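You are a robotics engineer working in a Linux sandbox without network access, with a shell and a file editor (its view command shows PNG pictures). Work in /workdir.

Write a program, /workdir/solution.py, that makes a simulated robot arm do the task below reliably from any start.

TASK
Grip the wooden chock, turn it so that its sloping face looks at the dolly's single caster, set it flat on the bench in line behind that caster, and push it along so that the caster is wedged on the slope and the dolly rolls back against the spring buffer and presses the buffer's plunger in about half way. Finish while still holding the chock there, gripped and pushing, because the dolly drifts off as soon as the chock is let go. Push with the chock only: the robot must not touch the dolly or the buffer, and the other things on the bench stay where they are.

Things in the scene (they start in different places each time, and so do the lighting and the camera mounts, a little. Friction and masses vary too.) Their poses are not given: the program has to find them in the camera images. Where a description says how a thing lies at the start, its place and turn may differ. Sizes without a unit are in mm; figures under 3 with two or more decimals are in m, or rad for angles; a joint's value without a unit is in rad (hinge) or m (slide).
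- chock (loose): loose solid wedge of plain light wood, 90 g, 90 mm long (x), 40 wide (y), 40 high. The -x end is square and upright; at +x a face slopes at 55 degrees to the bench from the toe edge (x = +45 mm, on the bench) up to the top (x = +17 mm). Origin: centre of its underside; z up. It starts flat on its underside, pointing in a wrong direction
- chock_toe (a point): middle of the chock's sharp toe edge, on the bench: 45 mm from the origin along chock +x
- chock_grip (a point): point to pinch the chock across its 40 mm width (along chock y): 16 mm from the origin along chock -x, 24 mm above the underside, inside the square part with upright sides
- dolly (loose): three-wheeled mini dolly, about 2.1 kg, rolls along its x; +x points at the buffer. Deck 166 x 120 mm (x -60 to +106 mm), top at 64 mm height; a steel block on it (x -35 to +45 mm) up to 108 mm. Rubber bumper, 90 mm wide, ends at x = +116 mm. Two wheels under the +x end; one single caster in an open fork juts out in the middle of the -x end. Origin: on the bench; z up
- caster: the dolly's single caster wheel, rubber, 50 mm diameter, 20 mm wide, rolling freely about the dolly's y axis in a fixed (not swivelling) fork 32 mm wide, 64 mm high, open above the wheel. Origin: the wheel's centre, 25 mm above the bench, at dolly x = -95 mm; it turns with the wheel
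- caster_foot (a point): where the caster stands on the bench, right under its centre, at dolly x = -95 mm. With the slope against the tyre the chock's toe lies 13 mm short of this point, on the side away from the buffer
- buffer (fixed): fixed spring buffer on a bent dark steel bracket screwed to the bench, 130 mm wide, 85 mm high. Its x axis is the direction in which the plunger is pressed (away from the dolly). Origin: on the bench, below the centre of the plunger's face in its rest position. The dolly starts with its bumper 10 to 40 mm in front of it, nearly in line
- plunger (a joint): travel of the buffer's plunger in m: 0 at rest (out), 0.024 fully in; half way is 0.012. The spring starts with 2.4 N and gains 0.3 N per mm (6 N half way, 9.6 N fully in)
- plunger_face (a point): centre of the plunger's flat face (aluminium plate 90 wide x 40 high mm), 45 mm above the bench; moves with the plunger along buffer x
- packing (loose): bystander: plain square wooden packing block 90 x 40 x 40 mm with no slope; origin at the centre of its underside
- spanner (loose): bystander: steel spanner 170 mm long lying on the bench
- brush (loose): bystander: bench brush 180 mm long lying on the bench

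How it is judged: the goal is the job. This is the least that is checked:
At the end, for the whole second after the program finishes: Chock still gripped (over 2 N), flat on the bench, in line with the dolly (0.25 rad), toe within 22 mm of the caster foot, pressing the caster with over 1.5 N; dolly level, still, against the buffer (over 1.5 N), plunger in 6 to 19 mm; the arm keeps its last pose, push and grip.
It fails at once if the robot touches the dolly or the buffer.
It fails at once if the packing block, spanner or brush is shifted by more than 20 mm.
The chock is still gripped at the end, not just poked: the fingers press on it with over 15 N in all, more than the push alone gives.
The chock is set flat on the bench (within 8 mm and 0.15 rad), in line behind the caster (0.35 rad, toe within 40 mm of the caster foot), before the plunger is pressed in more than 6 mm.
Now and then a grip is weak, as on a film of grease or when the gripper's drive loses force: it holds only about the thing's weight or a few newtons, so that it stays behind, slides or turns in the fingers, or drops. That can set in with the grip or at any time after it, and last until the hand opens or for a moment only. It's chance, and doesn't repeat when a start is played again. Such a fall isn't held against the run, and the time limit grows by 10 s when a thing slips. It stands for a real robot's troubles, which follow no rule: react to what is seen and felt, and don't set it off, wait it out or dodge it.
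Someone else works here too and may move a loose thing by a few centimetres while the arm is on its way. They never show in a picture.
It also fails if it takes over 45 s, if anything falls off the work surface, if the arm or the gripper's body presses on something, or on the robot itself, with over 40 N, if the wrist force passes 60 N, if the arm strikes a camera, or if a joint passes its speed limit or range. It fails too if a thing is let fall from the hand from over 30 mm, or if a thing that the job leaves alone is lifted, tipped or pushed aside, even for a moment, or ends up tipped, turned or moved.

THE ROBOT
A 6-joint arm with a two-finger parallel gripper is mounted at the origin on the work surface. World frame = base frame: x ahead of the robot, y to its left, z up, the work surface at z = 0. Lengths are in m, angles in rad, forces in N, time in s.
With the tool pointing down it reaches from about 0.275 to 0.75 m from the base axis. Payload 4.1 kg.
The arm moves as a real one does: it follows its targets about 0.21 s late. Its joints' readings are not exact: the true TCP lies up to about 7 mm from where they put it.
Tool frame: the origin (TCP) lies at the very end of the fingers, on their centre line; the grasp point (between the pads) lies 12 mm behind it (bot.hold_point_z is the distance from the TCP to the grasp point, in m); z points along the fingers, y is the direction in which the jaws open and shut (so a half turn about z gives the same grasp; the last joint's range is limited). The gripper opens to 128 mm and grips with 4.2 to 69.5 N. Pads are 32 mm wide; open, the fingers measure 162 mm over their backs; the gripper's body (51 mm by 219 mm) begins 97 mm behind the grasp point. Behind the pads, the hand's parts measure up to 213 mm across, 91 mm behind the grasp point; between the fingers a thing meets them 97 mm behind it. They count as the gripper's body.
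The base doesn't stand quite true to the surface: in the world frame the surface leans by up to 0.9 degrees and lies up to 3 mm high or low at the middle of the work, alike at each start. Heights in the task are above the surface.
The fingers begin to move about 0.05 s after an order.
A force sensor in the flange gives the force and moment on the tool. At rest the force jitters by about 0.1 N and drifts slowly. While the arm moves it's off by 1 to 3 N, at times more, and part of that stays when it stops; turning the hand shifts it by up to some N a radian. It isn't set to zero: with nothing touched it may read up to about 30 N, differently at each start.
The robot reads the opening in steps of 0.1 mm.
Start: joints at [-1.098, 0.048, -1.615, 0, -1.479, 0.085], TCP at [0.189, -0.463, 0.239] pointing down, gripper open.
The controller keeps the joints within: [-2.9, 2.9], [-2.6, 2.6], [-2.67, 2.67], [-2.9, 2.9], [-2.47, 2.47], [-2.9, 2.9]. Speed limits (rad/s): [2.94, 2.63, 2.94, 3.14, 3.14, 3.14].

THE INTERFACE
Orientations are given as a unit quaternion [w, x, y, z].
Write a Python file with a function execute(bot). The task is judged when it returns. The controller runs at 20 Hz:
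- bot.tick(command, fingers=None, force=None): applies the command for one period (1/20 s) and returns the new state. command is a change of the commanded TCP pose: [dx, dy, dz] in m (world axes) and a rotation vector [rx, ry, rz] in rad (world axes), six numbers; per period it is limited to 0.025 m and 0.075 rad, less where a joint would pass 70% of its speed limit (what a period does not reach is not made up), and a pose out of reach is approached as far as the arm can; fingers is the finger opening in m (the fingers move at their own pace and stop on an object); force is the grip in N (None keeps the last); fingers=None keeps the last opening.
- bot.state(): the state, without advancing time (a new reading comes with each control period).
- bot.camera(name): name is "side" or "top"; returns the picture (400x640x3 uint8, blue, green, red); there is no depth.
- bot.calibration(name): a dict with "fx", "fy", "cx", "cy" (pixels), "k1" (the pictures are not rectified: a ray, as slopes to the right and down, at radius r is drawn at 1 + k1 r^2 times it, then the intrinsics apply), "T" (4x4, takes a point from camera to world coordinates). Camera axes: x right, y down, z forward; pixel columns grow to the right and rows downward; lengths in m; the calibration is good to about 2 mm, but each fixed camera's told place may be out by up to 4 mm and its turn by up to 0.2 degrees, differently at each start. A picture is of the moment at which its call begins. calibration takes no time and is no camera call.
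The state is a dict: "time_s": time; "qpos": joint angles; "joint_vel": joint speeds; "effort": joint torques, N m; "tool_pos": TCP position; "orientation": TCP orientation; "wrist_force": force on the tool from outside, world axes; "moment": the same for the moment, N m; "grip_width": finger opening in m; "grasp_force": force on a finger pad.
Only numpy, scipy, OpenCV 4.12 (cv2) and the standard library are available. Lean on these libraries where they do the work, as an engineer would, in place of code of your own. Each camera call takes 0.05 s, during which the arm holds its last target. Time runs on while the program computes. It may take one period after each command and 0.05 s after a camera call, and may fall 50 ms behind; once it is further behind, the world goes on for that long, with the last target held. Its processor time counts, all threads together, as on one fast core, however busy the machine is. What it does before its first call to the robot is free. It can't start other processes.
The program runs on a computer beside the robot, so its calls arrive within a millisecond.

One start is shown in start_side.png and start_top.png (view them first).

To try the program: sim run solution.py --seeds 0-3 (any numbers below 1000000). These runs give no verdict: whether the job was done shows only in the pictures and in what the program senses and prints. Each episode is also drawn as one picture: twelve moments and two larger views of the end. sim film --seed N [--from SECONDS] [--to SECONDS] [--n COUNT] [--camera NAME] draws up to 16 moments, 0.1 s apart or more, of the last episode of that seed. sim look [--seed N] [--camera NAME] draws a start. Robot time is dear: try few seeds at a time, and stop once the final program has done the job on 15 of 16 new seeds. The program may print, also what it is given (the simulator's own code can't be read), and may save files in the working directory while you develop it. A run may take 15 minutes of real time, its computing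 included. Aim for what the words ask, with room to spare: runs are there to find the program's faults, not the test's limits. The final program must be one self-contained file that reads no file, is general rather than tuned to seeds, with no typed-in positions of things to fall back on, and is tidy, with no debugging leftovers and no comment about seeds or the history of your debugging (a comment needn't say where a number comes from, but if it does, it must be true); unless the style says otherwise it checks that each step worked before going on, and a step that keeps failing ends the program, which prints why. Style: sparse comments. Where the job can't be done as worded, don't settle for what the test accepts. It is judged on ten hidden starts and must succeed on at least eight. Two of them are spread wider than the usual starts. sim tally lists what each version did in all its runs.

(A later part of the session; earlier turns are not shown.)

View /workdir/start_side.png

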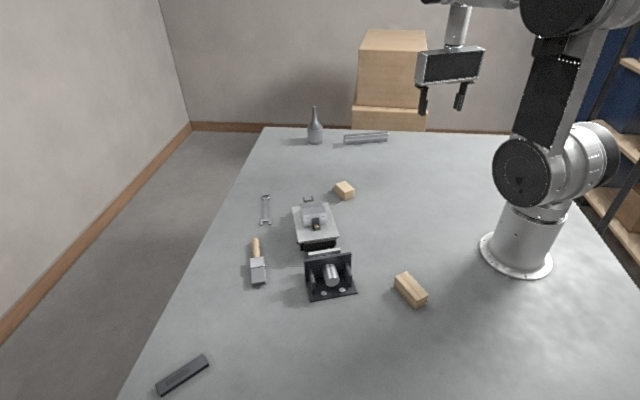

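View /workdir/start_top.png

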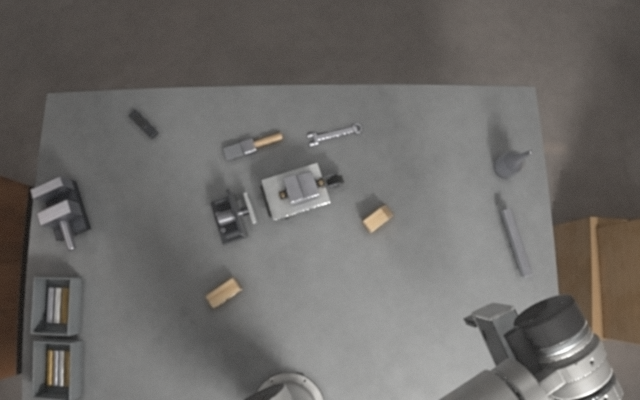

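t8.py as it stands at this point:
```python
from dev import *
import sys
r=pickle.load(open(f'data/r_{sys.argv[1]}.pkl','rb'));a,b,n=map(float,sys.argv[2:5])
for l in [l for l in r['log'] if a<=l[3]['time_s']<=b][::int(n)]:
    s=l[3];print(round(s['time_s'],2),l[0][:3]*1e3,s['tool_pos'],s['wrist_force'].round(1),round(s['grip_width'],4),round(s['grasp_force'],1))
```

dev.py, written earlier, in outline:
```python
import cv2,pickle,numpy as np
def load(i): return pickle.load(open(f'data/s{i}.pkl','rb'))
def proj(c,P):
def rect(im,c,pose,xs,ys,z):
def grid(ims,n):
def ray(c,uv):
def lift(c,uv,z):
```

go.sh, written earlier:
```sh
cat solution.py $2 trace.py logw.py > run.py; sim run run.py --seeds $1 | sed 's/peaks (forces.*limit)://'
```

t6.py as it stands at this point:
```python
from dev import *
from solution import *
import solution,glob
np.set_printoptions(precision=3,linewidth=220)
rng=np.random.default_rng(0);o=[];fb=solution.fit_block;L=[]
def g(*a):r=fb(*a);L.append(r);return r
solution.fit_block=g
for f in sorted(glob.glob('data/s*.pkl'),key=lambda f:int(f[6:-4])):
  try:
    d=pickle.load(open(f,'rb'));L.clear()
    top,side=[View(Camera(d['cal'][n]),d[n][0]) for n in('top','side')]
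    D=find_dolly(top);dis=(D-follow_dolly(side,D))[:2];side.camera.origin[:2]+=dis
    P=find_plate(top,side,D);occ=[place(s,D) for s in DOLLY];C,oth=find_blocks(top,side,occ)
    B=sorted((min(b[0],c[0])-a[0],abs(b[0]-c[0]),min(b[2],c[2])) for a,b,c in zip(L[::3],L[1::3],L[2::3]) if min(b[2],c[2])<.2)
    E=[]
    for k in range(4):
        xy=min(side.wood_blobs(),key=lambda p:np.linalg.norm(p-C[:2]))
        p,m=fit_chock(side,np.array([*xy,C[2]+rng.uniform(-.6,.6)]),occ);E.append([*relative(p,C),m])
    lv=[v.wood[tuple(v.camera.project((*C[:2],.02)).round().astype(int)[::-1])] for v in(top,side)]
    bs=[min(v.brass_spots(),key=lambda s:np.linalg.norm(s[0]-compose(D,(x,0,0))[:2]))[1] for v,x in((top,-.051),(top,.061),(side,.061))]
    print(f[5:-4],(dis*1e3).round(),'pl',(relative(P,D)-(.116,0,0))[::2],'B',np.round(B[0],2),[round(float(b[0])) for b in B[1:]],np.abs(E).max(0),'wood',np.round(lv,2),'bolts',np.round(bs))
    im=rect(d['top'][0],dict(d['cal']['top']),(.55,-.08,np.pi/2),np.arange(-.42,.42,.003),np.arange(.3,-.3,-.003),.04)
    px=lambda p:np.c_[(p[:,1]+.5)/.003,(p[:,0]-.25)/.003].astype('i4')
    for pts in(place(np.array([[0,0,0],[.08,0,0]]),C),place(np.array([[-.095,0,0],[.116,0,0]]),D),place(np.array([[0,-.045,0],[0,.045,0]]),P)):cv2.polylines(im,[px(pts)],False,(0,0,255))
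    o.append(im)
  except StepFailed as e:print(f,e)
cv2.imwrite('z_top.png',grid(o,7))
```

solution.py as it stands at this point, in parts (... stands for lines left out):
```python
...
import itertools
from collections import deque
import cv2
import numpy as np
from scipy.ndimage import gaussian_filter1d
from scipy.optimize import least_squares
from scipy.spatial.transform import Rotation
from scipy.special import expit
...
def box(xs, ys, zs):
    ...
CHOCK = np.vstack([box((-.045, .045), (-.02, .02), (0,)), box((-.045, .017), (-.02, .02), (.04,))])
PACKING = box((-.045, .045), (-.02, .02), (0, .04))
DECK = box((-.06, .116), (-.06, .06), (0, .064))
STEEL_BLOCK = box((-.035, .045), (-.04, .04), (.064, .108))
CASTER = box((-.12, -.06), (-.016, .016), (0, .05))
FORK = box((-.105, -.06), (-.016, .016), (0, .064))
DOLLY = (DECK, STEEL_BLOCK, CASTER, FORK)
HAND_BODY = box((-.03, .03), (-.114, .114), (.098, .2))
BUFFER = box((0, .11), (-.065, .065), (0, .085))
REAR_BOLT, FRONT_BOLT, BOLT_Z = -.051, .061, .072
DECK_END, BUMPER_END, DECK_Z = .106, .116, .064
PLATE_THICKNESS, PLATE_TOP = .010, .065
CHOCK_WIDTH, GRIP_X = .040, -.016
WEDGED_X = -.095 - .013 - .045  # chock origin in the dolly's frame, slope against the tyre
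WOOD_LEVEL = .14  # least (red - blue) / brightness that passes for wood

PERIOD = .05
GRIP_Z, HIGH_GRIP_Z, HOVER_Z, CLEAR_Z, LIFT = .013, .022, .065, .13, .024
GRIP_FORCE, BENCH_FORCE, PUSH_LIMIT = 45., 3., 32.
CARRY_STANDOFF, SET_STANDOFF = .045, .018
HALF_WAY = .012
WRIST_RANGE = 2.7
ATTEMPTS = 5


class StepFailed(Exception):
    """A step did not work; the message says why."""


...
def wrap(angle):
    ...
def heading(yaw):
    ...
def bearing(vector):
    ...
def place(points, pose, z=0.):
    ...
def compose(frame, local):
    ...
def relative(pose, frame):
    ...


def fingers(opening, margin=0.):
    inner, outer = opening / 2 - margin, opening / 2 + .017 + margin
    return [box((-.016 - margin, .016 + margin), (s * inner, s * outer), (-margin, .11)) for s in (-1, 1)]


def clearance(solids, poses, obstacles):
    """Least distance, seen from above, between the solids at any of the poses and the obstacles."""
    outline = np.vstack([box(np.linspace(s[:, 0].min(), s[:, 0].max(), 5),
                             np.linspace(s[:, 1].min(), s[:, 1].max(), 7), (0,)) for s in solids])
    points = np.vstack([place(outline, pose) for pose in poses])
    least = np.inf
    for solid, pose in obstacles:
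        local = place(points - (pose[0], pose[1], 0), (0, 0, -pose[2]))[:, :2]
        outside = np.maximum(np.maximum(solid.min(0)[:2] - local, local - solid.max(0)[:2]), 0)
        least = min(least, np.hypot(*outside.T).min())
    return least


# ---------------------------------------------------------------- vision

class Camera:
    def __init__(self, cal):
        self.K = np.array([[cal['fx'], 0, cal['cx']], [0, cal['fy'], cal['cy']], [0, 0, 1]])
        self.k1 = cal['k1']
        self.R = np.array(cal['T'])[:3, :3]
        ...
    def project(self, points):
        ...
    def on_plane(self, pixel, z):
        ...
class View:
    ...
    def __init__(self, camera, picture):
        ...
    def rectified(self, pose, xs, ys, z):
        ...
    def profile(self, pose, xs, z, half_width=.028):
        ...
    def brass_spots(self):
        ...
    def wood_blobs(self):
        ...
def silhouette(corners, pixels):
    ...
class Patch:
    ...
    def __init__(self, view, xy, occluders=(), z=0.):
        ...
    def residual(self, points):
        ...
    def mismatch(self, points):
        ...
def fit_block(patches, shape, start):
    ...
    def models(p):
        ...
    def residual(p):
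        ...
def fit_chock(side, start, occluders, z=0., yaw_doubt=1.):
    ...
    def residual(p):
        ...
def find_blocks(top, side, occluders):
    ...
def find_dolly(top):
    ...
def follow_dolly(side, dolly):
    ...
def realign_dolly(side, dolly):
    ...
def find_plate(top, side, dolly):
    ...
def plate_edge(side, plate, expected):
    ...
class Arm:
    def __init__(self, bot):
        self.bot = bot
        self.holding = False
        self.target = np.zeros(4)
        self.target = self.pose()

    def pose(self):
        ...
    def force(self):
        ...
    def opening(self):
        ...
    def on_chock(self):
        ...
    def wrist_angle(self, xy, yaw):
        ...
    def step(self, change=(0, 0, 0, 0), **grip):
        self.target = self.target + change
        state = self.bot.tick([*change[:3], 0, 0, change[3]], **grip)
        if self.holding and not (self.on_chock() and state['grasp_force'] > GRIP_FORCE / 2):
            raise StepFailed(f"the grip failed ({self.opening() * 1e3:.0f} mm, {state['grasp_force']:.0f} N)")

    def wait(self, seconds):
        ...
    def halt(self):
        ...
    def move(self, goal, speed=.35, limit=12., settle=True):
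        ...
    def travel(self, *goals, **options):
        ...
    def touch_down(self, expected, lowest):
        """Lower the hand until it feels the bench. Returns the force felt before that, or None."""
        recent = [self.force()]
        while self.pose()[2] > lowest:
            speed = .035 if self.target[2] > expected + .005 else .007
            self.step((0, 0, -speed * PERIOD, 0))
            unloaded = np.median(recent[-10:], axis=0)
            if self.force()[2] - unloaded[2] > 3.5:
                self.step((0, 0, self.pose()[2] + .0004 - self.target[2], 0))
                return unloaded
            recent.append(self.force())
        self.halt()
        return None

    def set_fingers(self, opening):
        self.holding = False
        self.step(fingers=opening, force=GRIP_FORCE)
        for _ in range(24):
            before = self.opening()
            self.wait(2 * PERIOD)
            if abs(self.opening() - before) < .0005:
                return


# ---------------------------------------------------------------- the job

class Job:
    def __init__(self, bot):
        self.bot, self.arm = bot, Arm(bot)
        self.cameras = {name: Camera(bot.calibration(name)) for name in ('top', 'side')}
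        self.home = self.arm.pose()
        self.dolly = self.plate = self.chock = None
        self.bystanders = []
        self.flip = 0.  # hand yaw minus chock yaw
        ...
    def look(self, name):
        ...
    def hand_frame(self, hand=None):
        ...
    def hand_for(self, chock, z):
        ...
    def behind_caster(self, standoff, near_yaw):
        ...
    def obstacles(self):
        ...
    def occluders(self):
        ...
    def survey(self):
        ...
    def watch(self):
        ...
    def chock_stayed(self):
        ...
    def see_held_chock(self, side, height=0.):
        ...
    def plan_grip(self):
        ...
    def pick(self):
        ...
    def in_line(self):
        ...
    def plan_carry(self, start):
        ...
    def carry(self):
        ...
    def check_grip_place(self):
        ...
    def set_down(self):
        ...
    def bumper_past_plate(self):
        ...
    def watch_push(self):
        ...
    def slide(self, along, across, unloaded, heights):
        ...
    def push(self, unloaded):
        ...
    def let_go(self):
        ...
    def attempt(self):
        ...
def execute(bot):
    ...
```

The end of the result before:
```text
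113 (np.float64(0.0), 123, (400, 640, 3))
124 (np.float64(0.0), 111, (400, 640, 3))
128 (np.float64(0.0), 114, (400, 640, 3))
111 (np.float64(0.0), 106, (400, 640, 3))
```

```bash
cd /workdir; sh go.sh 10,11,123,111,114
```

```text
seed 10: ran (13.91 s, 0.21 s of it while the program computed)
   {'wrist_N': 14.97, 'joint_speed': 0.62}
  printed:
    0.3 survey D [0.633  0.0703 1.3251] C [ 0.4561 -0.1768  0.9737] gap 0.0239
    2.5 chock_stayed True [ 0.4561 -0.1768  0.9737]
    4.6 pick [ 0.0164 -0.0055  0.    ]
    7.4 carry [ 0.0183 -0.0035  0.    ]
    9.3 set_down [ 0.016  -0.0036  0.    ] z 0.0120 [-0.1735 -0.0002  0.0059]
    12.5 push rel [-0.156   0.0007  0.0056] inhand [ 0.0149 -0.0037  0.0062] bolt-travel 0.0111 dF [ -3.9289 -11.1812   3.4604] z 0.0122 maxmis 0.039
    done: holding the chock with the plunger in by 12.1 mm
    log 402994 t 12.5083
seed 11: ran (21.03 s, 0.13 s of it while the program computed)
   {'wrist_N': 18.43, 'joint_speed': 0.46}
  printed:
    0.2 survey D [0.4805 0.011  1.5903] C [ 0.5943 -0.352  -2.3553] gap 0.0336
    3.3 chock_stayed True [ 0.5943 -0.352  -2.3553]
    attempt 1 failed at 5.3 s: the grip failed (40 mm, 10 N)
    7.1 chock_stayed True [ 0.5944 -0.3521 -2.3552]
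    7.8 chock_stayed True [ 0.5944 -0.3521 -2.3552]
    9.9 pick [0.0169 0.0022 0.    ]
    14.5 carry [ 0.0285 -0.003   0.    ]
    16.0 set_down [ 0.0249 -0.0032  0.    ] z 0.0147 [-0.175  -0.0014  0.0118]
    19.6 push rel [-0.153  -0.0011  0.0117] inhand [ 0.0257 -0.0022  0.0123] bolt-travel 0.0122 dF [ 1.6194 -9.6062  2.2933] z 0.0147 maxmis 0.085
    done: holding the chock with the plunger in by 12.9 mm
    log 800183 t 19.6333
seed 123: ran (17.97 s, 0.27 s of it while the program computed)
   {'wrist_N': 17.72, 'joint_speed': 0.45}; upsets: ['chock was moved 18 mm at 1.5 s']
  printed:
    0.3 survey D [ 0.535  -0.1192  1.2527] C [ 0.6532 -0.1797  5.3279] gap 0.0333
    3.0 chock_stayed False [ 0.668  -0.1914  5.3201]
    3.8 chock_stayed True [ 0.668  -0.1914  5.3201]
    5.8 pick [0.0159 0.0029 0.    ]
    11.3 carry [ 0.0307 -0.0052  0.    ]
    12.7 set_down [ 0.0269 -0.0054  0.    ] z 0.0152 [-0.1751 -0.0005 -0.0008]
    16.6 push rel [-0.1557 -0.0013 -0.002 ] inhand [ 0.0239 -0.0063 -0.0015] bolt-travel 0.0135 dF [ -3.1897 -10.4038   2.4663] z 0.0153 maxmis 0.038
    done: holding the chock with the plunger in by 12.6 mm
    log 560797 t 16.5667
seed 111: ran (15.52 s, 0.17 s of it while the program computed)
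   {'wrist_N': 14.3, 'joint_speed': 0.44}
  printed:
    0.3 survey D [ 0.5883 -0.069   1.2246] C [ 0.4806 -0.2516  4.8833] gap 0.0158
    2.4 chock_stayed True [ 0.4806 -0.2516  4.8833]
    4.4 pick [0.0212 0.0039 0.    ]
    9.4 carry [ 0.0161 -0.0112  0.    ]
    11.1 set_down [ 0.0146 -0.011   0.    ] z 0.0133 [-0.1726  0.0003  0.0023]
    14.1 push rel [-0.155  -0.0003  0.0021] inhand [ 0.0136 -0.0116  0.0024] bolt-travel 0.0110 dF [-6.2058 -9.99    2.4054] z 0.0133 maxmis 0.038
    done: holding the chock with the plunger in by 12.3 mm
    log 923003 t 14.1167
seed 114: ran (16.68 s, 0.13 s of it while the program computed)
   {'wrist_N': 13.81, 'joint_speed': 0.41}
  printed:
    0.2 survey D [ 0.6098 -0.0435  1.3054] C [ 0.6628 -0.2348  4.0359] gap 0.0209
    3.4 chock_stayed True [ 0.6628 -0.2348  4.0359]
    5.5 pick [0.0172 0.0047 0.    ]
    10.6 carry [ 0.0232 -0.0047  0.    ]
    12.0 set_down [ 0.0166 -0.006   0.    ] z 0.0148 [-0.1775 -0.0013 -0.0005]
    15.3 push rel [-0.1562  0.0005 -0.0015] inhand [ 0.0165 -0.0061 -0.0009] bolt-travel 0.0121 dF [ -2.7146 -10.0456   1.6837] z 0.0146 maxmis 0.075
    done: holding the chock with the plunger in by 12.1 mm
    log 963990 t 15.2833
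seed 10 drawn, picture: /workdir/pics/film_67_10.png
seed 11 drawn, picture: /workdir/pics/film_67_11.png
seed 111 drawn, picture: /workdir/pics/film_67_111.png
seed 114 drawn, picture: /workdir/pics/film_67_114.png
seed 123 drawn, picture: /workdir/pics/film_67_123.png
5 run
```

View /workdir/pics/film_67_123.png

```bash
cd /workdir; sed -n '/^class Job/,$p' solution.py; python3 t8.py 560797 4 6.5 3
```

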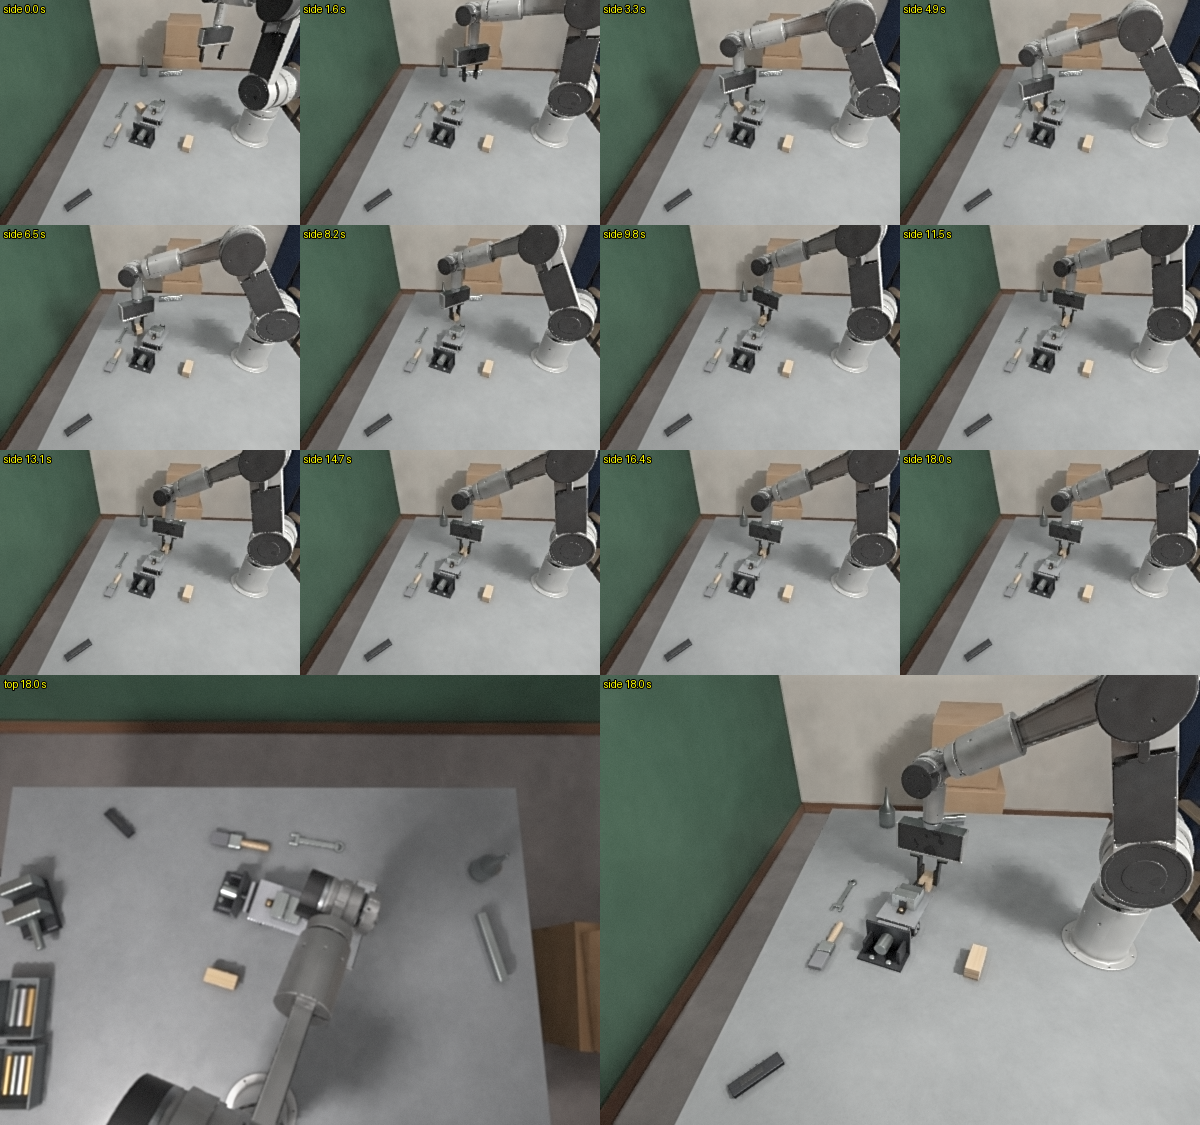

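```text
class Job:
    def __init__(self, bot):
        self.bot, self.arm = bot, Arm(bot)
        self.cameras = {name: Camera(bot.calibration(name)) for name in ('top', 'side')}
        self.home = self.arm.pose()
        self.dolly = self.plate = self.chock = None
        self.bystanders = []
        self.flip = 0.  # hand yaw minus chock yaw
        self.grip_z = GRIP_Z
        self.in_hand = None

    def look(self, name):
        return View(self.cameras[name], self.bot.camera(name))

    def hand_frame(self, hand=None):
        """The hand on the bench's plane, its x axis towards the chock's toe."""
        x, y, _, yaw = self.arm.pose() if hand is None else hand
        return np.array([x, y, yaw - self.flip])

    def hand_for(self, chock, z):
        """The hand pose that puts the held chock at a given pose."""
        x, y, yaw = compose(chock, relative((0, 0, 0), self.in_hand))
        return np.array([x, y, z, yaw + self.flip])

    def behind_caster(self, standoff, near_yaw):
        pose = compose(self.dolly, (WEDGED_X - standoff, 0, 0))
        return np.array([*pose[:2], near_yaw + wrap(pose[2] - near_yaw)])

    def obstacles(self):
        return [*((solid, self.dolly) for solid in DOLLY), (BUFFER, self.plate),
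                *((PACKING, pose) for pose in self.bystanders)]

    def occluders(self):
        hand = [*fingers(self.arm.opening(), .004), HAND_BODY]
        return ([place(solid, self.hand_frame(), self.arm.pose()[2]) for solid in hand]
                + [place(solid, self.dolly) for solid in DOLLY])

    def survey(self):
        here = self.arm.pose()
        if np.linalg.norm(here[:3] - self.home[:3]) > .02:
            yaw = here[3] + bearing(self.home) - bearing(here)
            self.arm.travel((*here[:2], max(here[2], CLEAR_Z), here[3]), (*self.home[:3], yaw))
        top, side = self.look('top'), self.look('side')
        self.dolly = find_dolly(top)
        if self.plate is None:
            # Make the cameras agree on the bolt; the side one is the less sure along its line of sight.
            disagreement = (self.dolly - follow_dolly(side, self.dolly))[:2]
            top.camera.origin[:2] -= disagreement * (.5, .2)
            side.camera.origin[:2] += disagreement * (.5, .8)
            self.dolly = find_dolly(top)
            self.plate = find_plate(top, side, self.dolly)
        self.chock, self.bystanders = find_blocks(top, side, self.occluders())

    def watch(self):
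        """A side view, with the dolly's pose brought up to date."""
        side = self.look('side')
        dolly = follow_dolly(side, self.dolly)
        if np.linalg.norm(dolly - self.dolly) > .004:
            turned = realign_dolly(side, dolly)
            if abs(turned[2] - dolly[2]) > .1:
                dolly = turned
        self.dolly = dolly
        return side

    def chock_stayed(self):
        """Look for the loose chock under the hand; if it is elsewhere, note where."""
        side, occluders = self.watch(), self.occluders()
        places = [xy for xy in (self.chock[:2], *side.wood_blobs()) if np.linalg.norm(xy - self.chock[:2]) < .1]
        starts = [np.array([*xy, self.chock[2] + turn]) for xy in places for turn in (0, -.5, .5, np.pi)]
        pose, mismatch = min((fit_chock(side, start, occluders) for start in starts), key=lambda fit: fit[1])
        shift = relative(pose, self.chock)
        if mismatch > .1 or abs(shift[2]) > .8:
            self.survey()
            return False
        if np.hypot(*shift[:2]) < .007 and abs(shift[2]) < .25:
            return True
        self.chock = pose
        return False

    def see_held_chock(self, side, height=0.):
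        """The chock's pose in the hand's frame, as seen."""
        hand = self.hand_frame()
        pose, mismatch = fit_chock(side, compose(hand, self.in_hand), self.occluders(), height, .02)
        if mismatch > .16:
            raise StepFailed('the chock is not where the hand should hold it')
        self.chock = pose
        return np.array([*relative(pose, hand)[:2], 0])

    def plan_grip(self):
        """Hand position, yaw and opening for the grip, leaving the wrist room to turn the chock."""
        grip = compose(self.chock, (GRIP_X, 0, 0))
        goal = compose(self.behind_caster(CARRY_STANDOFF, grip[2]), (GRIP_X, 0, 0))
        now = self.arm.target[3]
        flips = np.pi * (np.round((now - grip[2]) / np.pi) + np.arange(-2, 3))
        self.flip = min(flips, key=lambda flip: abs(grip[2] + flip - now) + 100 * sum(
            max(abs(self.arm.wrist_angle(p[:2], p[2] + flip)) - WRIST_RANGE, 0) for p in (grip, goal)))
        over_block = clearance([HAND_BODY], [grip], [(STEEL_BLOCK, self.dolly)]) < .015
        self.grip_z = HIGH_GRIP_Z if over_block else GRIP_Z
        for opening in (.095, .085, .075, .066):
            room = clearance(fingers(opening), [grip], self.obstacles())
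            if room > .018:
                break
        if room < .005:
            raise StepFailed('there is no room for the fingers round the chock')
        return grip[:2], grip[2] + self.flip, opening

    def pick(self):
        arm = self.arm
        if self.chock is None:
            self.survey()
        for _ in range(5):
            xy, yaw, opening = self.plan_grip()
            arm.step(fingers=opening)
            here, way = arm.target, []
            if np.linalg.norm(xy - here[:2]) > .06 or abs(yaw - here[3]) > .6:
                way = [(*xy, CLEAR_Z, yaw)]
                if here[2] < CLEAR_Z:
                    way.insert(0, (*here[:2], CLEAR_Z, here[3]))
            arm.travel(*way, (*xy, HOVER_Z, yaw))
            if self.chock_stayed() and self.plan_grip()[2] >= opening:
                break
        else:
            raise StepFailed('the chock keeps turning up elsewhere')
        arm.move((*xy, self.grip_z, yaw), speed=.06, limit=7.)
        arm.set_fingers(0.)
        arm.holding = True
        self.in_hand = np.array([-GRIP_X, 0, 0])
        arm.step()
        self.in_hand = self.see_held_chock(self.watch())

    def in_line(self):
        along, across, yaw = relative(compose(self.hand_frame(), self.in_hand), self.dolly)
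        return -.04 < along - WEDGED_X < .01 and abs(across) < .007 and abs(yaw) < .08

    def plan_carry(self, start):
        """Chock poses that lead round the obstacles, at carrying height, to behind the caster."""
        goal = self.behind_caster(CARRY_STANDOFF, start[2])
        solids = [CHOCK, *(finger + (GRIP_X, 0, 0) for finger in fingers(CHOCK_WIDTH))]
        obstacles = self.obstacles()
        wanted = min(.025, .9 * clearance(solids, [start, goal], obstacles))
        routes = [[start, goal]]
        for radius, angle, share in itertools.product((.05, .1, .2), np.arange(8) * np.pi / 4, (0, .5, 1)):
            via = (start + goal) / 2 + (*radius * heading(angle), (share - .5) * (goal[2] - start[2]))
            if .3 < np.hypot(*via[:2]) < .73:
                routes.append([start, via, goal])
        for route in routes:
            poses = np.vstack([np.linspace(a, b, 20) for a, b in zip(route, route[1:])])
            if clearance(solids, poses, obstacles) > wanted:
                return route[1:]
        raise StepFailed('there is no clear way to the caster')

    def carry(self):
        """Lift the chock a little, so that a drop leaves it upright, and take it behind the caster."""
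        arm = self.arm
        lifted = arm.target + (0, 0, LIFT, 0)
        if clearance([CHOCK], [self.chock], [(CASTER, self.dolly)]) < .01:
            lifted[:2] -= .03 * heading(self.dolly[2])
        arm.move(lifted, speed=.1)
        if np.linalg.norm(self.see_held_chock(self.watch(), LIFT) - self.in_hand) > .009:
            raise StepFailed('the chock did not rise with the hand')
        self.in_hand = np.array([-GRIP_X, 0, 0])
        route = self.plan_carry(compose(self.hand_frame(arm.target), self.in_hand))
        arm.travel(*(self.hand_for(pose, self.grip_z + LIFT) for pose in route), speed=.22)
        self.in_hand = self.see_held_chock(self.watch(), LIFT)
        self.check_grip_place()
        arm.travel(self.hand_for(self.behind_caster(SET_STANDOFF, self.hand_frame()[2]), self.grip_z + LIFT), speed=.1)

    def check_grip_place(self):
        if not (.002 < self.in_hand[0] < .045 and abs(self.in_hand[1]) < .018):
            raise StepFailed('the chock has shifted in the fingers')

    def set_down(self):
        """Rest the chock on the bench. Returns the wrist force without load."""
        unloaded = self.arm.touch_down(self.grip_z, self.grip_z - .005)
        if unloaded is None or self.arm.pose()[2] > self.grip_z + .0035:
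            raise StepFailed('the chock does not sit flat on the bench')
        self.arm.wait(.15)
        self.in_hand = self.see_held_chock(self.watch())
        self.check_grip_place()
        return unloaded

    def bumper_past_plate(self):
        return relative(compose(self.dolly, (BUMPER_END, 0, 0)), self.plate)[0]

    def watch_push(self):
        """Check the chock in the fingers; returns the plunger's travel, or minus the gap before it."""
        side = self.look('side')
        self.dolly = follow_dolly(side, self.dolly)
        slid = abs(self.see_held_chock(side)[0] - self.in_hand[0])
        if slid > .008 or relative(self.hand_frame(), self.dolly)[0] > WEDGED_X + .003:
            raise StepFailed('the chock slid in the fingers')
        bumper = self.bumper_past_plate()
        return plate_edge(side, self.plate, bumper) if bumper > .003 else bumper

    def slide(self, along, across, unloaded, heights):
        """Move along the bench for three periods, keeping the chock lightly pressed on it."""
        arm = self.arm
        stride = place((along, across, 0), (0, 0, self.dolly[2]))[:2] / 3
        for _ in range(3):
            load = arm.force() - unloaded
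            if np.hypot(*load[:2]) > PUSH_LIMIT:
                arm.halt()
                raise StepFailed('the push is blocked')
            z = np.clip(arm.target[2] + 8e-6 * (load[2] - BENCH_FORCE), *heights)
            arm.step((*stride, z - arm.target[2], 0))

    def push(self, unloaded):
        """Push until the plunger has stayed half way in for a second. Returns its travel."""
        arm = self.arm
        heights = arm.target[2] + np.array([-.003, .003])
        steady = 0
        for _ in range(40):
            travel = self.watch_push()
            steady = steady + 1 if abs(HALF_WAY - travel) < (.003 if steady else .0015) else 0
            if steady > 5:
                if (unloaded - arm.force())[:2] @ heading(self.dolly[2]) < 2.5:
                    raise StepFailed('the chock does not bear on the caster')
                return travel
            along, across, _ = relative(self.chock, self.dolly)
            free_run = max(WEDGED_X - along - .004, 0) if travel < 0 else 0
            # The arm's lag is motion still to come, apart from the little that it gives under load.
            lag = relative(self.hand_frame(arm.target), self.hand_frame())[0]
            lag -= np.clip(lag, 0, .002)
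            advance = 0 if steady else np.clip(.5 * (HALF_WAY - travel + free_run - lag), -.002, .006)
            sideways = np.clip(-.25 * across, -.001, .001) if free_run > .003 else 0
            self.slide(advance, sideways, unloaded, heights)
        raise StepFailed('the plunger does not settle half way in')

    def let_go(self):
        """Unload the spring, leave the chock on the bench and lift the open hand clear."""
        arm = self.arm
        gripped, arm.holding = arm.holding, False
        if gripped:
            self.chock = compose(self.hand_frame(), self.in_hand)
            arm.halt()
            pressed = self.bumper_past_plate()
            if pressed > -.003 and arm.target[2] < self.grip_z + .01:
                arm.move(arm.target - (*(pressed + .008) * heading(self.dolly[2]), 0, 0), .03, limit=40.)
                self.chock = compose(self.hand_frame(), self.in_hand)
            if arm.on_chock():
                arm.wait(.2)
                arm.touch_down(self.grip_z, self.grip_z + .001)
            arm.set_fingers(.07)
        if arm.target[2] < HOVER_Z:
            arm.move((*arm.target[:2], HOVER_Z, arm.target[3]), speed=.12, limit=np.inf)
        if gripped:
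            self.chock_stayed()

    def attempt(self):
        self.let_go()
        self.pick()
        if not self.in_line():
            self.carry()
        return self.push(self.set_down())


def execute(bot):
    job = Job(bot)
    for attempt in range(1, ATTEMPTS + 1):
        try:
            travel = job.attempt()
        except StepFailed as failure:
            print(f"attempt {attempt} failed at {bot.state()['time_s']:.1f} s: {failure}")
        else:
            print(f'done: holding the chock with the plunger in by {travel * 1e3:.1f} mm')
            return
    job.arm.holding = False
    job.arm.halt()
    print('giving up: too many failed attempts')
4.01 [ 0.      0.     -2.2231] [ 0.6586 -0.1782  0.0651] [-20.2  -4.9  -7.3] 0.095 0.0
4.16 [ 0.      0.     -3.2559] [ 0.6599 -0.1784  0.0615] [-20.   -5.1  -6.7] 0.095 0.0
4.31 [ 0.      0.     -3.7002] [ 0.6591 -0.1783  0.0524] [-19.6  -5.   -6.3] 0.095 0.0
4.46 [ 0.      0.     -3.4757] [ 0.6585 -0.1781  0.0415] [-20.2  -4.3  -7. ] 0.095 0.0
4.61 [ 0.      0.     -2.6231] [ 0.6586 -0.1782  0.031 ] [-19.4  -4.5  -6.9] 0.095 0.0
4.76 [ 0.      0.     -1.2964] [ 0.6585 -0.1783  0.0219] [-20.1  -4.1  -6.7] 0.095 0.0
4.91 [ 0.  0. -0.] [ 0.6585 -0.1783  0.0158] [-19.6  -4.7  -6.8] 0.095 0.0
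5.06 [ 0.  0. -0.] [ 0.6587 -0.1783  0.0137] [-19.7  -5.   -7.3] 0.095 0.0
5.21 [ 0.  0. -0.] [ 0.6591 -0.1784  0.0136] [-19.8  -4.8  -7. ] 0.095 0.0
5.36 [0. 0. 0.] [ 0.6591 -0.1784  0.0135] [-19.7  -4.7  -7.1] 0.0819 0.0
5.51 [0. 0. 0.] [ 0.659  -0.1784  0.0133] [-21.1  -4.7  -6.8] 0.0512 0.0
5.66 [0. 0. 0.] [ 0.659  -0.1784  0.0132] [-19.9  -4.4  -3.7] 0.0403 44.2
5.86 [0.     0.     2.6013] [ 0.659  -0.1784  0.0132] [-19.8  -4.4  -3.6] 0.0403 44.2
6.01 [0.     0.     4.5922] [ 0.6575 -0.1781  0.0141] [-20.   -4.8  -9. ] 0.0403 44.2
6.16 [0.     0.     0.9134] [ 0.6575 -0.1781  0.0241] [-19.8  -4.6  -8.8] 0.0403 44.2
6.31 [0. 0. 0.] [ 0.6605 -0.1787  0.0361] [-19.6  -4.8  -7.4] 0.0403 44.2
6.46 [0. 0. 0.] [ 0.6599 -0.1786  0.0379] [-19.8  -5.   -7.6] 0.0403 44.2
```

```bash
cd /workdir; python3 - <<'E'
s=open('solution.py').read()
def rep(a,b):
    global s
    assert s.count(a)==1,a
    s=s.replace(a,b)
def between(a,b,t):
    global s
    s=s[:s.index(a)]+t+s[s.index(b):]
between("def clearance","# ---------------------------------------------------------------- vision",'''def clearance(solids, poses, obstacles):
    """For each pose, the least distance between the solids and the obstacles, seen from above."""
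    outline = np.vstack([box(np.linspace(s[:, 0].min(), s[:, 0].max(), 5),
                             np.linspace(s[:, 1].min(), s[:, 1].max(), 7), (0,)) for s in solids])
    points = np.array([place(outline, pose) for pose in poses])
    least = np.inf
    for solid, pose in obstacles:
        local = place(points - (pose[0], pose[1], 0), (0, 0, -pose[2]))[..., :2]
        outside = np.maximum(solid.min(0)[:2] - local, local - solid.max(0)[:2]).clip(0)
        least = np.minimum(least, np.linalg.norm(outside, axis=-1).min(1))
    return least


''')
between("    def chock_stayed","    def see_held_chock",'''    def chock_stayed(self):
        """Look for the loose chock under the hand; if it is elsewhere, note where."""
        side, occluders = self.watch(), self.occluders()
        pose, mismatch = fit_chock(side, self.chock, occluders)
        shift = relative(pose, self.chock)
        if mismatch < .12 and np.hypot(*shift[:2]) < .007 and abs(shift[2]) < .25:
            return True
        blobs = [xy for xy in side.wood_blobs() if np.linalg.norm(xy - self.chock[:2]) < .1
                 and all(np.linalg.norm(xy - other[:2]) > .035 for other in self.bystanders)]
        fits = [fit_chock(side, np.array([*xy, self.chock[2] + turn]), occluders)
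                for xy in blobs for turn in (0, -.5, .5, np.pi)]
        pose, mismatch = min([(pose, mismatch), *fits], key=lambda fit: fit[1])
        if mismatch < .1 and abs(wrap(pose[2] - self.chock[2])) < .8:
            self.chock = pose
        else:
            self.survey()
        return False

''')
rep("if mismatch > .16:","if mismatch > .2:")
between("    def plan_grip","    def pick",'''    def plan_grip(self):
        """Choose the grip that leaves the wrist room to turn the chock. Returns its place and yaw."""
        grip = compose(self.chock, (GRIP_X, 0, 0))
        goal = compose(self.behind_caster(CARRY_STANDOFF, grip[2]), (GRIP_X, 0, 0))
        now = self.arm.target[3]

        def effort(flip):
            wrist = np.abs([self.arm.wrist_angle(p[:2], p[2] + flip) for p in (grip, goal)])
            return abs(grip[2] + flip - now) + 100 * (wrist - WRIST_RANGE).clip(0).sum()

        self.flip = min(np.pi * (np.round((now - grip[2]) / np.pi) + np.arange(-2, 3)), key=effort)
        over_block = clearance([HAND_BODY], [grip], [(STEEL_BLOCK, self.dolly)])[0] < .015
        self.grip_z = HIGH_GRIP_Z if over_block else GRIP_Z
        return grip[:2], grip[2] + self.flip

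    def widest_opening(self):
        grip = compose(self.chock, (GRIP_X, 0, 0))
        for opening, margin in ((.095, .018), (.085, .018), (.075, .018), (.066, .005)):
            if clearance(fingers(opening), [grip], self.obstacles())[0] > margin:
                return opening
        raise StepFailed('there is no room for the fingers round the chock')

''')
rep("            xy, yaw, opening = self.plan_grip()\n","            xy, yaw = self.plan_grip()\n            opening = self.widest_opening()\n")
rep("self.plan_grip()[2] >= opening","self.widest_opening() >= opening")
rep('''        obstacles = self.obstacles()
        wanted = min(.025, .9 * clearance(solids, [start, goal], obstacles))
''','')
between("        for route in routes:","    def carry",'''        passable = []
        for route in routes:
            poses = np.vstack([np.linspace(a, b, 20) for a, b in zip(route, route[1:])])
            room = clearance(solids, poses, self.obstacles())
            # A tight spot at either end is unavoidable, but the room must grow away from it.
            allowed = [.9 * room[end] + .2 * np.linalg.norm(poses[:, :2] - poses[end, :2], axis=1)
                       for end in (0, -1)]
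            lack = (np.minimum(np.minimum(*allowed), .025) - room).max()
            if lack <= 0:
                return route[1:]
            if lack < .01 and room[1:].min() > 0:
                passable.append((lack, route[1:]))
        if not passable:
            raise StepFailed('there is no clear way to the caster')
        return min(passable, key=lambda option: option[0])[1]

''')
rep("[(CASTER, self.dolly)]) < .01","[(CASTER, self.dolly)])[0] < .01")
rep("        arm = self.arm\n        lifted =","        arm, height = self.arm, self.grip_z + LIFT\n        lifted =")
rep("self.hand_for(pose, self.grip_z + LIFT)","self.hand_for(pose, height)")
rep("        arm.travel(self.hand_for(self.behind_caster(SET_STANDOFF, self.hand_frame()[2]), self.grip_z + LIFT), speed=.1)","        aligned = self.behind_caster(SET_STANDOFF, self.hand_frame()[2])\n        arm.travel(self.hand_for(aligned, height), speed=.1)")
open('solution.py','w').write(s)
E
cat > t14.py <<'E'
from dev import *
import solution as M,glob,time
exec(open('t9.py').read().split('for k in')[0].split('sys\n')[1])
st=load(0)['state'];rng=np.random.default_rng(1);n=0;via=0;T=0
for f in sorted(glob.glob('data/s*.pkl')):
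    d=pickle.load(open(f,'rb'));b=B(dict(cal=d['cal'],pics=[('top',st,d['top'][0]),('side',st,d['side'][0])]));J=M.Job(b);J.survey();C=J.chock.copy()
    for k in range(12):
        J.chock=C+(k>0)*np.array([*M.heading(rng.uniform(0,7))*.035,rng.uniform(-3,3)*(k>5)])
        c=M.clearance([M.CHOCK],[J.chock],J.obstacles())[0]
        if c<.004:continue
        n+=1
        try:
            J.plan_grip();o=J.widest_opening();t=time.process_time();r=J.plan_carry(J.chock);T=max(T,time.process_time()-t);via+=len(r)>1
            if o<.095 or J.grip_z>.013:print(f,k,o,J.grip_z,round(c,3),len(r))
        except M.StepFailed as e:print(f,k,e,round(c,3))
print(n,via,T)
E
python3 t14.py
cat > inj.py <<'E'

_Arm_step=Arm.step
_inj=dict(on=False,done=False)
def _step(self,change=(0,0,0,0),**grip):
    if 'fingers' in grip and grip['fingers']>.05:_inj['on']=False
    if _inj['on']:
        self.target=self.target+change;self.bot.tick([*change[:3],0,0,change[3]],force=4.2)
        if self.holding and not self.on_chock():raise StepFailed('inj: width')
    else:_Arm_step(self,change,**grip)
Arm.step=_step
_slide=Job.slide
def _sl(self,*a):
    if not _inj['done'] and self.bumper_past_plate()>-.004:_inj.update(on=True,done=True);print('INJECT',self.bot.state()['time_s'])
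    return _slide(self,*a)
Job.slide=_sl
E
sh go.sh 20,21 inj.py
```

```text
data/s100.pkl 11 0.075 0.013 0.058 1
data/s113.pkl 0 0.066 0.013 0.023 2
data/s113.pkl 6 0.075 0.013 0.043 2
data/s113.pkl 9 there is no room for the fingers round the chock 0.021
data/s113.pkl 11 there is no room for the fingers round the chock 0.011
data/s124.pkl 2 0.066 0.013 0.016 1
data/s124.pkl 3 0.085 0.013 0.061 1
data/s124.pkl 4 0.066 0.013 0.02 1
data/s124.pkl 5 0.066 0.013 0.018 1
data/s124.pkl 10 0.066 0.013 0.038 2
data/s13.pkl 0 0.066 0.013 0.039 2
data/s13.pkl 2 there is no room for the fingers round the chock 0.009
data/s13.pkl 4 there is no room for the fingers round the chock 0.006
data/s13.pkl 6 0.066 0.013 0.006 2
data/s13.pkl 8 there is no room for the fingers round the chock 0.004
data/s3.pkl 1 0.075 0.013 0.057 1
data/s4.pkl 10 0.075 0.013 0.051 1
569 21 0.1774502680000003
seed 20: ran (33.67 s, 0.12 s of it while the program computed)
   {'wrist_N': 14.94, 'joint_speed': 0.44}; upsets: ['chock was moved 26 mm at 1.7 s']
  printed:
    0.2 survey D [ 0.658  -0.0303  1.4636] C [ 0.596  -0.2709  3.9999] gap 0.0269
    3.4 chock_stayed False [ 0.5732 -0.2563  4.0075]
    4.1 chock_stayed True [ 0.5732 -0.2563  4.0075]
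    6.1 pick [0.0183 0.0111 0.    ]
    attempt 1 failed at 6.2 s: the grip failed (40 mm, 8 N)
    7.9 chock_stayed True [ 0.5802 -0.2654  4.0076]
    8.7 chock_stayed True [ 0.5802 -0.2654  4.0076]
    10.7 pick [0.0171 0.0116 0.    ]
    attempt 2 failed at 10.7 s: the grip failed (40 mm, 6 N)
    12.5 chock_stayed True [ 0.5884 -0.2737  4.0078]
    13.2 chock_stayed True [ 0.5884 -0.2737  4.0078]
    15.2 pick [0.0164 0.0104 0.    ]
    20.1 carry [ 0.0222 -0.0095  0.    ]
    21.7 set_down [ 0.0204 -0.0091  0.    ] z 0.0135 [-0.1727  0.0005 -0.0019]
    INJECT 23.3167
    attempt 3 failed at 23.7 s: the chock slid in the fingers
    26.5 chock_stayed False [ 0.6411 -0.167   1.4317]
    27.3 chock_stayed True [ 0.6411 -0.167   1.4317]
    29.4 pick [ 0.016  -0.0072  0.    ]
    29.8 set_down [ 0.0159 -0.0073  0.    ] z 0.0132 [-0.1643 -0.0047 -0.0305]
    32.3 push rel [-0.1549 -0.0017 -0.0311] inhand [ 0.0153 -0.0077  0.0023] bolt-travel 0.0097 dF [ -3.7296 -13.8835   2.7102] z 0.0132 maxmis 0.064
    done: holding the chock with the plunger in by 10.7 mm
    log 12239 t 32.2667
seed 21: ran (23.2 s, 0.15 s of it while the program computed)
   {'wrist_N': 22.37, 'joint_speed': 0.4}
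  printed:
    0.2 survey D [0.5402 0.0211 0.8118] C [ 0.5765 -0.3602  4.524 ] gap 0.0174
    2.5 chock_stayed True [ 0.5765 -0.3602  4.524 ]
    4.5 pick [0.0178 0.0071 0.    ]
    9.3 carry [ 0.0327 -0.0023  0.    ]
    10.8 set_down [ 0.0289 -0.0044  0.    ] z 0.0151 [-0.1746 -0.0023  0.0051]
    INJECT 12.2
    attempt 1 failed at 13.0 s: the chock slid in the fingers
    16.1 chock_stayed False [ 0.4358 -0.0824  7.1011]
    16.9 chock_stayed True [ 0.4358 -0.0824  7.1011]
    18.9 pick [ 0.0156 -0.0045  0.    ]
    19.4 set_down [ 0.0158 -0.0045  0.    ] z 0.0131 [-0.166   0.0002  0.0142]
    21.8 push rel [-0.154   0.0004  0.0138] inhand [ 0.0154 -0.0047  0.0082] bolt-travel 0.0108 dF [ -8.3799 -10.7741   3.231 ] z 0.0131 maxmis 0.049
    done: holding the chock with the plunger in by 11.8 mm
    log 426910 t 21.8
seed 20 drawn, picture: /workdir/pics/film_69_20.png
seed 21 drawn, picture: /workdir/pics/film_69_21.png
2 run
```

```bash
cd /workdir; python3 - <<'E'
s=open('solution.py').read()
s=s.replace("arm.move((*xy, self.grip_z, yaw), speed=.06, limit=7.)","arm.move((*xy, self.grip_z, yaw), speed=.06 if opening > .07 else .02, limit=7.)")
open('solution.py','w').write(s)
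E
cat > inj2.py <<'E'

_Arm_step=Arm.step
_inj=dict(n=0)
def _step(self,change=(0,0,0,0),**grip):
    if self.holding and self.target[2]>.03 and abs(change[3])>0 or 0<_inj['n']<30:_inj['n']+=1
    if 15<=_inj['n']<=20:
        if _inj['n']==15:print('INJECT',self.bot.state()['time_s'])
        self.target=self.target+change;self.bot.tick([*change[:3],0,0,change[3]],fingers=.044 if _inj['n']<18 else 0.)
    else:_Arm_step(self,change,**grip)
Arm.step=_step
E
sh go.sh 22,23 inj2.py
```

```text
seed 22: ran (35.13 s, 0.17 s of it while the program computed)
   {'wrist_N': 48.84, 'joint_speed': 0.4}
  printed:
    0.3 survey D [ 0.5847 -0.0211  1.3002] C [ 0.4711 -0.2838  5.8312] gap 0.0255
    2.3 chock_stayed True [ 0.4711 -0.2838  5.8312]
    4.4 pick [ 0.0182 -0.006   0.    ]
    INJECT 5.925
    8.3 carry [0.0393 0.0023 0.    ]
    attempt 1 failed at 8.5 s: the chock does not sit flat on the bench
    10.3 chock_stayed False [ 0.5391 -0.2144  7.5556]
    11.0 chock_stayed True [ 0.5391 -0.2144  7.5556]
    13.1 pick [ 0.0155 -0.0079  0.    ]
    attempt 2 failed at 13.4 s: the grip failed (40 mm, 11 N)
    15.2 chock_stayed True [ 0.5444 -0.2165  7.5553]
    16.0 chock_stayed True [ 0.5444 -0.2165  7.5553]
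    18.1 pick [ 0.0147 -0.0082  0.    ]
    20.4 carry [ 0.0171 -0.0069  0.    ]
    attempt 3 failed at 21.1 s: the grip failed (40 mm, 15 N)
    23.5 chock_stayed True [ 0.5386 -0.1857  7.5833]
    24.3 chock_stayed True [ 0.5386 -0.1857  7.5833]
    26.4 pick [ 0.0152 -0.0079  0.    ]
    28.8 carry [ 0.0175 -0.0066  0.    ]
    30.5 set_down [ 0.015  -0.0086  0.    ] z 0.0132 [-0.1735 -0.0022  0.0049]
    33.7 push rel [-0.1576  0.0006  0.0039] inhand [ 0.0149 -0.0082  0.0044] bolt-travel 0.0121 dF [ -5.212  -12.4761   3.3582] z 0.0132 maxmis 0.051
    done: holding the chock with the plunger in by 11.9 mm
    log 254416 t 33.725
seed 23: ran (22.72 s, 0.12 s of it while the program computed)
   {'wrist_N': 53.26, 'joint_speed': 0.48}; upsets: ['chock was moved 27 mm at 1.4 s']
  printed:
    0.2 survey D [0.5749 0.1333 1.4422] C [ 0.6272 -0.2331  3.1664] gap 0.0185
    2.9 chock_stayed False [ 0.6493 -0.2166  3.1656]
    3.6 chock_stayed True [ 0.6493 -0.2166  3.1656]
    5.7 pick [0.018  0.0004 0.    ]
    INJECT 7.225
    9.5 carry [0.0409 0.001  0.    ]
    attempt 1 failed at 9.7 s: the chock does not sit flat on the bench
    11.5 chock_stayed False [ 0.5552 -0.0604  1.441 ]
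    12.2 chock_stayed True [ 0.5552 -0.0604  1.441 ]
    14.3 pick [ 0.0127 -0.0049  0.    ]
    16.6 carry [ 0.0135 -0.0045  0.    ]
    18.3 set_down [ 0.0117 -0.0046  0.    ] z 0.0132 [-0.1728 -0.0002  0.0062]
    21.3 push rel [-0.1561 -0.0001  0.0065] inhand [ 0.0104 -0.0048  0.0072] bolt-travel 0.0113 dF [ -1.1027 -14.1183   3.645 ] z 0.0134 maxmis 0.036
    done: holding the chock with the plunger in by 11.7 mm
    log 808877 t 21.325
seed 22 drawn, picture: /workdir/pics/film_71_22.png
seed 23 drawn, picture: /workdir/pics/film_71_23.png
2 run
```

```bash
cd /workdir; python3 t8.py 808877 9.3 10.9 1
```

```text
9.32 [ 0.  0. -0.] [ 0.5484 -0.0783  0.0371] [-15.5   3.6   5. ] 0.0388 45.0
9.38 [ 0.  0. -0.] [ 0.5486 -0.0782  0.0371] [-15.6   4.    5.3] 0.0388 45.0
9.43 [ 0.  0. -0.] [ 0.5486 -0.0782  0.0371] [-15.7   3.4   5.3] 0.0388 45.0
9.47 [ 0.  0. -0.] [ 0.5486 -0.0782  0.0371] [-15.7   3.6   5.5] 0.0388 45.0
9.53 [ 0.  0. -0.] [ 0.5486 -0.0782  0.0371] [-15.8   3.3   5.3] 0.0388 45.0
9.57 [ 0.    0.   -1.75] [ 0.5486 -0.0782  0.0371] [-15.6   3.5   5.3] 0.0388 45.0
9.62 [ 0.    0.   -1.75] [ 0.5486 -0.0782  0.0371] [-15.6   3.4   6.7] 0.0388 45.0
9.68 [ 0.    0.   -1.75] [ 0.5487 -0.0782  0.037 ] [-15.9   4.7  14.7] 0.0388 45.1
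9.72 [0.     0.     5.6678] [ 0.5488 -0.0782  0.0369] [-19.5   6.5  30.1] 0.0388 45.2
9.78 [ 0.1366 -0.3939 -0.5408] [ 0.5489 -0.0782  0.0368] [-22.8   7.   35.4] 0.0389 45.2
9.82 [0. 0. 0.] [ 0.5489 -0.0782  0.0369] [-21.1   5.4  22.7] 0.0389 45.2
9.88 [0. 0. 0.] [ 0.5488 -0.0782  0.0369] [-19.9   5.   20.6] 0.0389 45.2
9.93 [0. 0. 0.] [ 0.5488 -0.0782  0.0369] [-18.9   5.1  18.7] 0.0389 45.1
9.97 [0. 0. 0.] [ 0.5488 -0.0782  0.0369] [-18.3   4.8  15.9] 0.0388 45.1
10.03 [ 0.    0.   -1.75] [ 0.5488 -0.0782  0.0369] [-17.7   4.7  14.5] 0.0388 45.1
10.07 [ 0.    0.   -1.75] [ 0.5488 -0.0782  0.0369] [-17.7   4.8  14.5] 0.0388 45.1
10.12 [ 0.    0.   -1.75] [ 0.5488 -0.0782  0.0369] [-17.9   4.8  15.6] 0.0388 45.1
10.18 [ 0.    0.   -1.75] [ 0.5489 -0.0782  0.0369] [-21.2   6.   29.7] 0.0389 45.2
10.22 [0.     0.     7.3895] [ 0.5489 -0.0782  0.0367] [-25.6   8.5  50.5] 0.0389 45.3
10.28 [0. 0. 0.] [ 0.5489 -0.0782  0.0367] [-28.3   9.2  52.3] 0.0389 45.3
10.32 [0. 0. 0.] [ 0.5501 -0.0783  0.0362] [-11.9   4.6  -0.1] 0.0436 0.0
10.38 [0. 0. 0.] [ 0.5498 -0.0783  0.0357] [-14.5   5.5  -1.1] 0.052 0.0
10.43 [0. 0. 0.] [ 0.5491 -0.0782  0.0355] [-14.6   5.8  -1.8] 0.0618 0.0
10.47 [0. 0. 0.] [ 0.5486 -0.0782  0.0355] [-14.2   5.6  -1.4] 0.0671 0.0
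10.53 [0. 0. 0.] [ 0.5483 -0.0781  0.0356] [-14.2   5.4  -1.5] 0.069 0.0
10.57 [0. 0. 0.] [ 0.5481 -0.078   0.0358] [-14.4   5.4  -1.4] 0.0696 0.0
10.62 [0. 0. 0.] [ 0.5481 -0.078   0.036 ] [-14.3   5.3  -1.6] 0.0699 0.0
10.68 [0. 0. 0.] [ 0.5482 -0.0779  0.0363] [-14.5   5.4  -1.3] 0.07 0.0
10.72 [0.     0.     1.0555] [ 0.5484 -0.078   0.0366] [-14.6   5.4  -1.5] 0.07 0.0
10.78 [0.     0.     3.0059] [ 0.5485 -0.0779  0.0369] [-14.5   5.4  -1.7] 0.07 0.0
10.82 [0.     0.     4.4987] [ 0.5485 -0.078   0.0373] [-14.5   5.5  -2.4] 0.07 0.0
10.88 [0.     0.     5.3066] [ 0.5481 -0.078   0.0381] [-13.9   5.   -2.3] 0.07 0.0
```

```bash
cd /workdir; python3 - <<'E'
s=open('solution.py').read()
def rep(a,b):
    global s
    assert s.count(a)==1,a
    s=s.replace(a,b)
rep("speed = .035 if","speed = .018 if")
rep("        self.holding = False\n        self.target = np.zeros(4)","        self.holding = False\n        self.held_width = None\n        self.target = np.zeros(4)")
rep('''        if self.holding and not (self.on_chock() and state['grasp_force'] > GRIP_FORCE / 2):
            raise StepFailed(f"the grip failed ({self.opening() * 1e3:.0f} mm, {state['grasp_force']:.0f} N)")
''','''        width, squeeze = state['grip_width'], state['grasp_force']
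        if self.holding and not (self.on_chock() and abs(width - self.held_width) < .0008
                                 and squeeze > GRIP_FORCE / 2):
            raise StepFailed(f'the grip failed ({width * 1e3:.1f} mm, {squeeze:.0f} N)')
''')
rep('''                return


# ---------------------------------------------------------------- the job''','''                return

    def grip(self):
        """Close the fingers; from now on every period checks the grip."""
        self.set_fingers(0.)
        self.holding, self.held_width = True, self.opening()
        self.step()


# ---------------------------------------------------------------- the job''')
rep('''        arm.set_fingers(0.)
        arm.holding = True
        self.in_hand = np.array([-GRIP_X, 0, 0])
        arm.step()
''','''        self.in_hand = np.array([-GRIP_X, 0, 0])
        arm.grip()
''')
rep("        self.in_hand = None\n","        self.in_hand = None\n        self.lifted = False\n")
rep("        lifted = arm.target + (0, 0, LIFT, 0)","        raised = arm.target + (0, 0, LIFT, 0)")
rep("            lifted[:2] -=","            raised[:2] -=")
rep("        arm.move(lifted, speed=.1)","        self.lifted = True\n        arm.move(raised, speed=.1)")
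rep("self.grip_z - .005)\n","self.grip_z - .005)\n        self.lifted = False\n")
rep("if pressed > -.003 and arm.target[2] < self.grip_z + .01:","if pressed > -.003 and not self.lifted:")
rep("            if arm.on_chock():\n","            if self.lifted and arm.on_chock():\n")
rep("            arm.set_fingers(.07)\n","            self.lifted = False\n            arm.set_fingers(.07)\n")
rep("ATTEMPTS = 5","ATTEMPTS = 6")
open('solution.py','w').write(s)
E
sh go.sh 23 inj2.py; awk 'length>112' solution.py
```

```text
seed 23: ran (29.77 s, 0.12 s of it while the program computed)
   {'wrist_N': 17.13, 'joint_speed': 0.47}; upsets: ['chock was moved 27 mm at 1.4 s']
  printed:
    0.2 survey D [0.5749 0.1333 1.4422] C [ 0.6272 -0.2331  3.1664] gap 0.0185
    2.9 chock_stayed False [ 0.6493 -0.2166  3.1656]
    3.6 chock_stayed True [ 0.6493 -0.2166  3.1656]
    5.7 pick [0.018  0.0004 0.    ]
    INJECT 7.225
    attempt 1 failed at 7.6 s: the grip failed (38.8 mm, 45 N)
    9.4 chock_stayed False [ 0.5953 -0.1309  2.2907]
    10.2 chock_stayed True [ 0.5953 -0.1309  2.2907]
    12.3 pick [ 0.0164 -0.      0.    ]
    attempt 2 failed at 14.3 s: the grip failed (40.0 mm, 19 N)
    17.9 chock_stayed True [ 0.5492 -0.0641  1.455 ]
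    18.6 chock_stayed True [ 0.5492 -0.0641  1.455 ]
    20.7 pick [ 0.0167 -0.0048  0.    ]
    23.0 carry [ 0.0187 -0.0046  0.    ]
    25.1 set_down [ 0.0169 -0.0047  0.    ] z 0.0132 [-0.1729 -0.0001  0.0059]
    28.4 push rel [-0.1552 -0.0007  0.0068] inhand [ 0.0156 -0.0054  0.0075] bolt-travel 0.0114 dF [ -0.8001 -14.5144   3.025 ] z 0.0133 maxmis 0.034
    done: holding the chock with the plunger in by 12.1 mm
    log 808877 t 28.375
seed 23 drawn, picture: /workdir/pics/film_72_23.png
1 run
```

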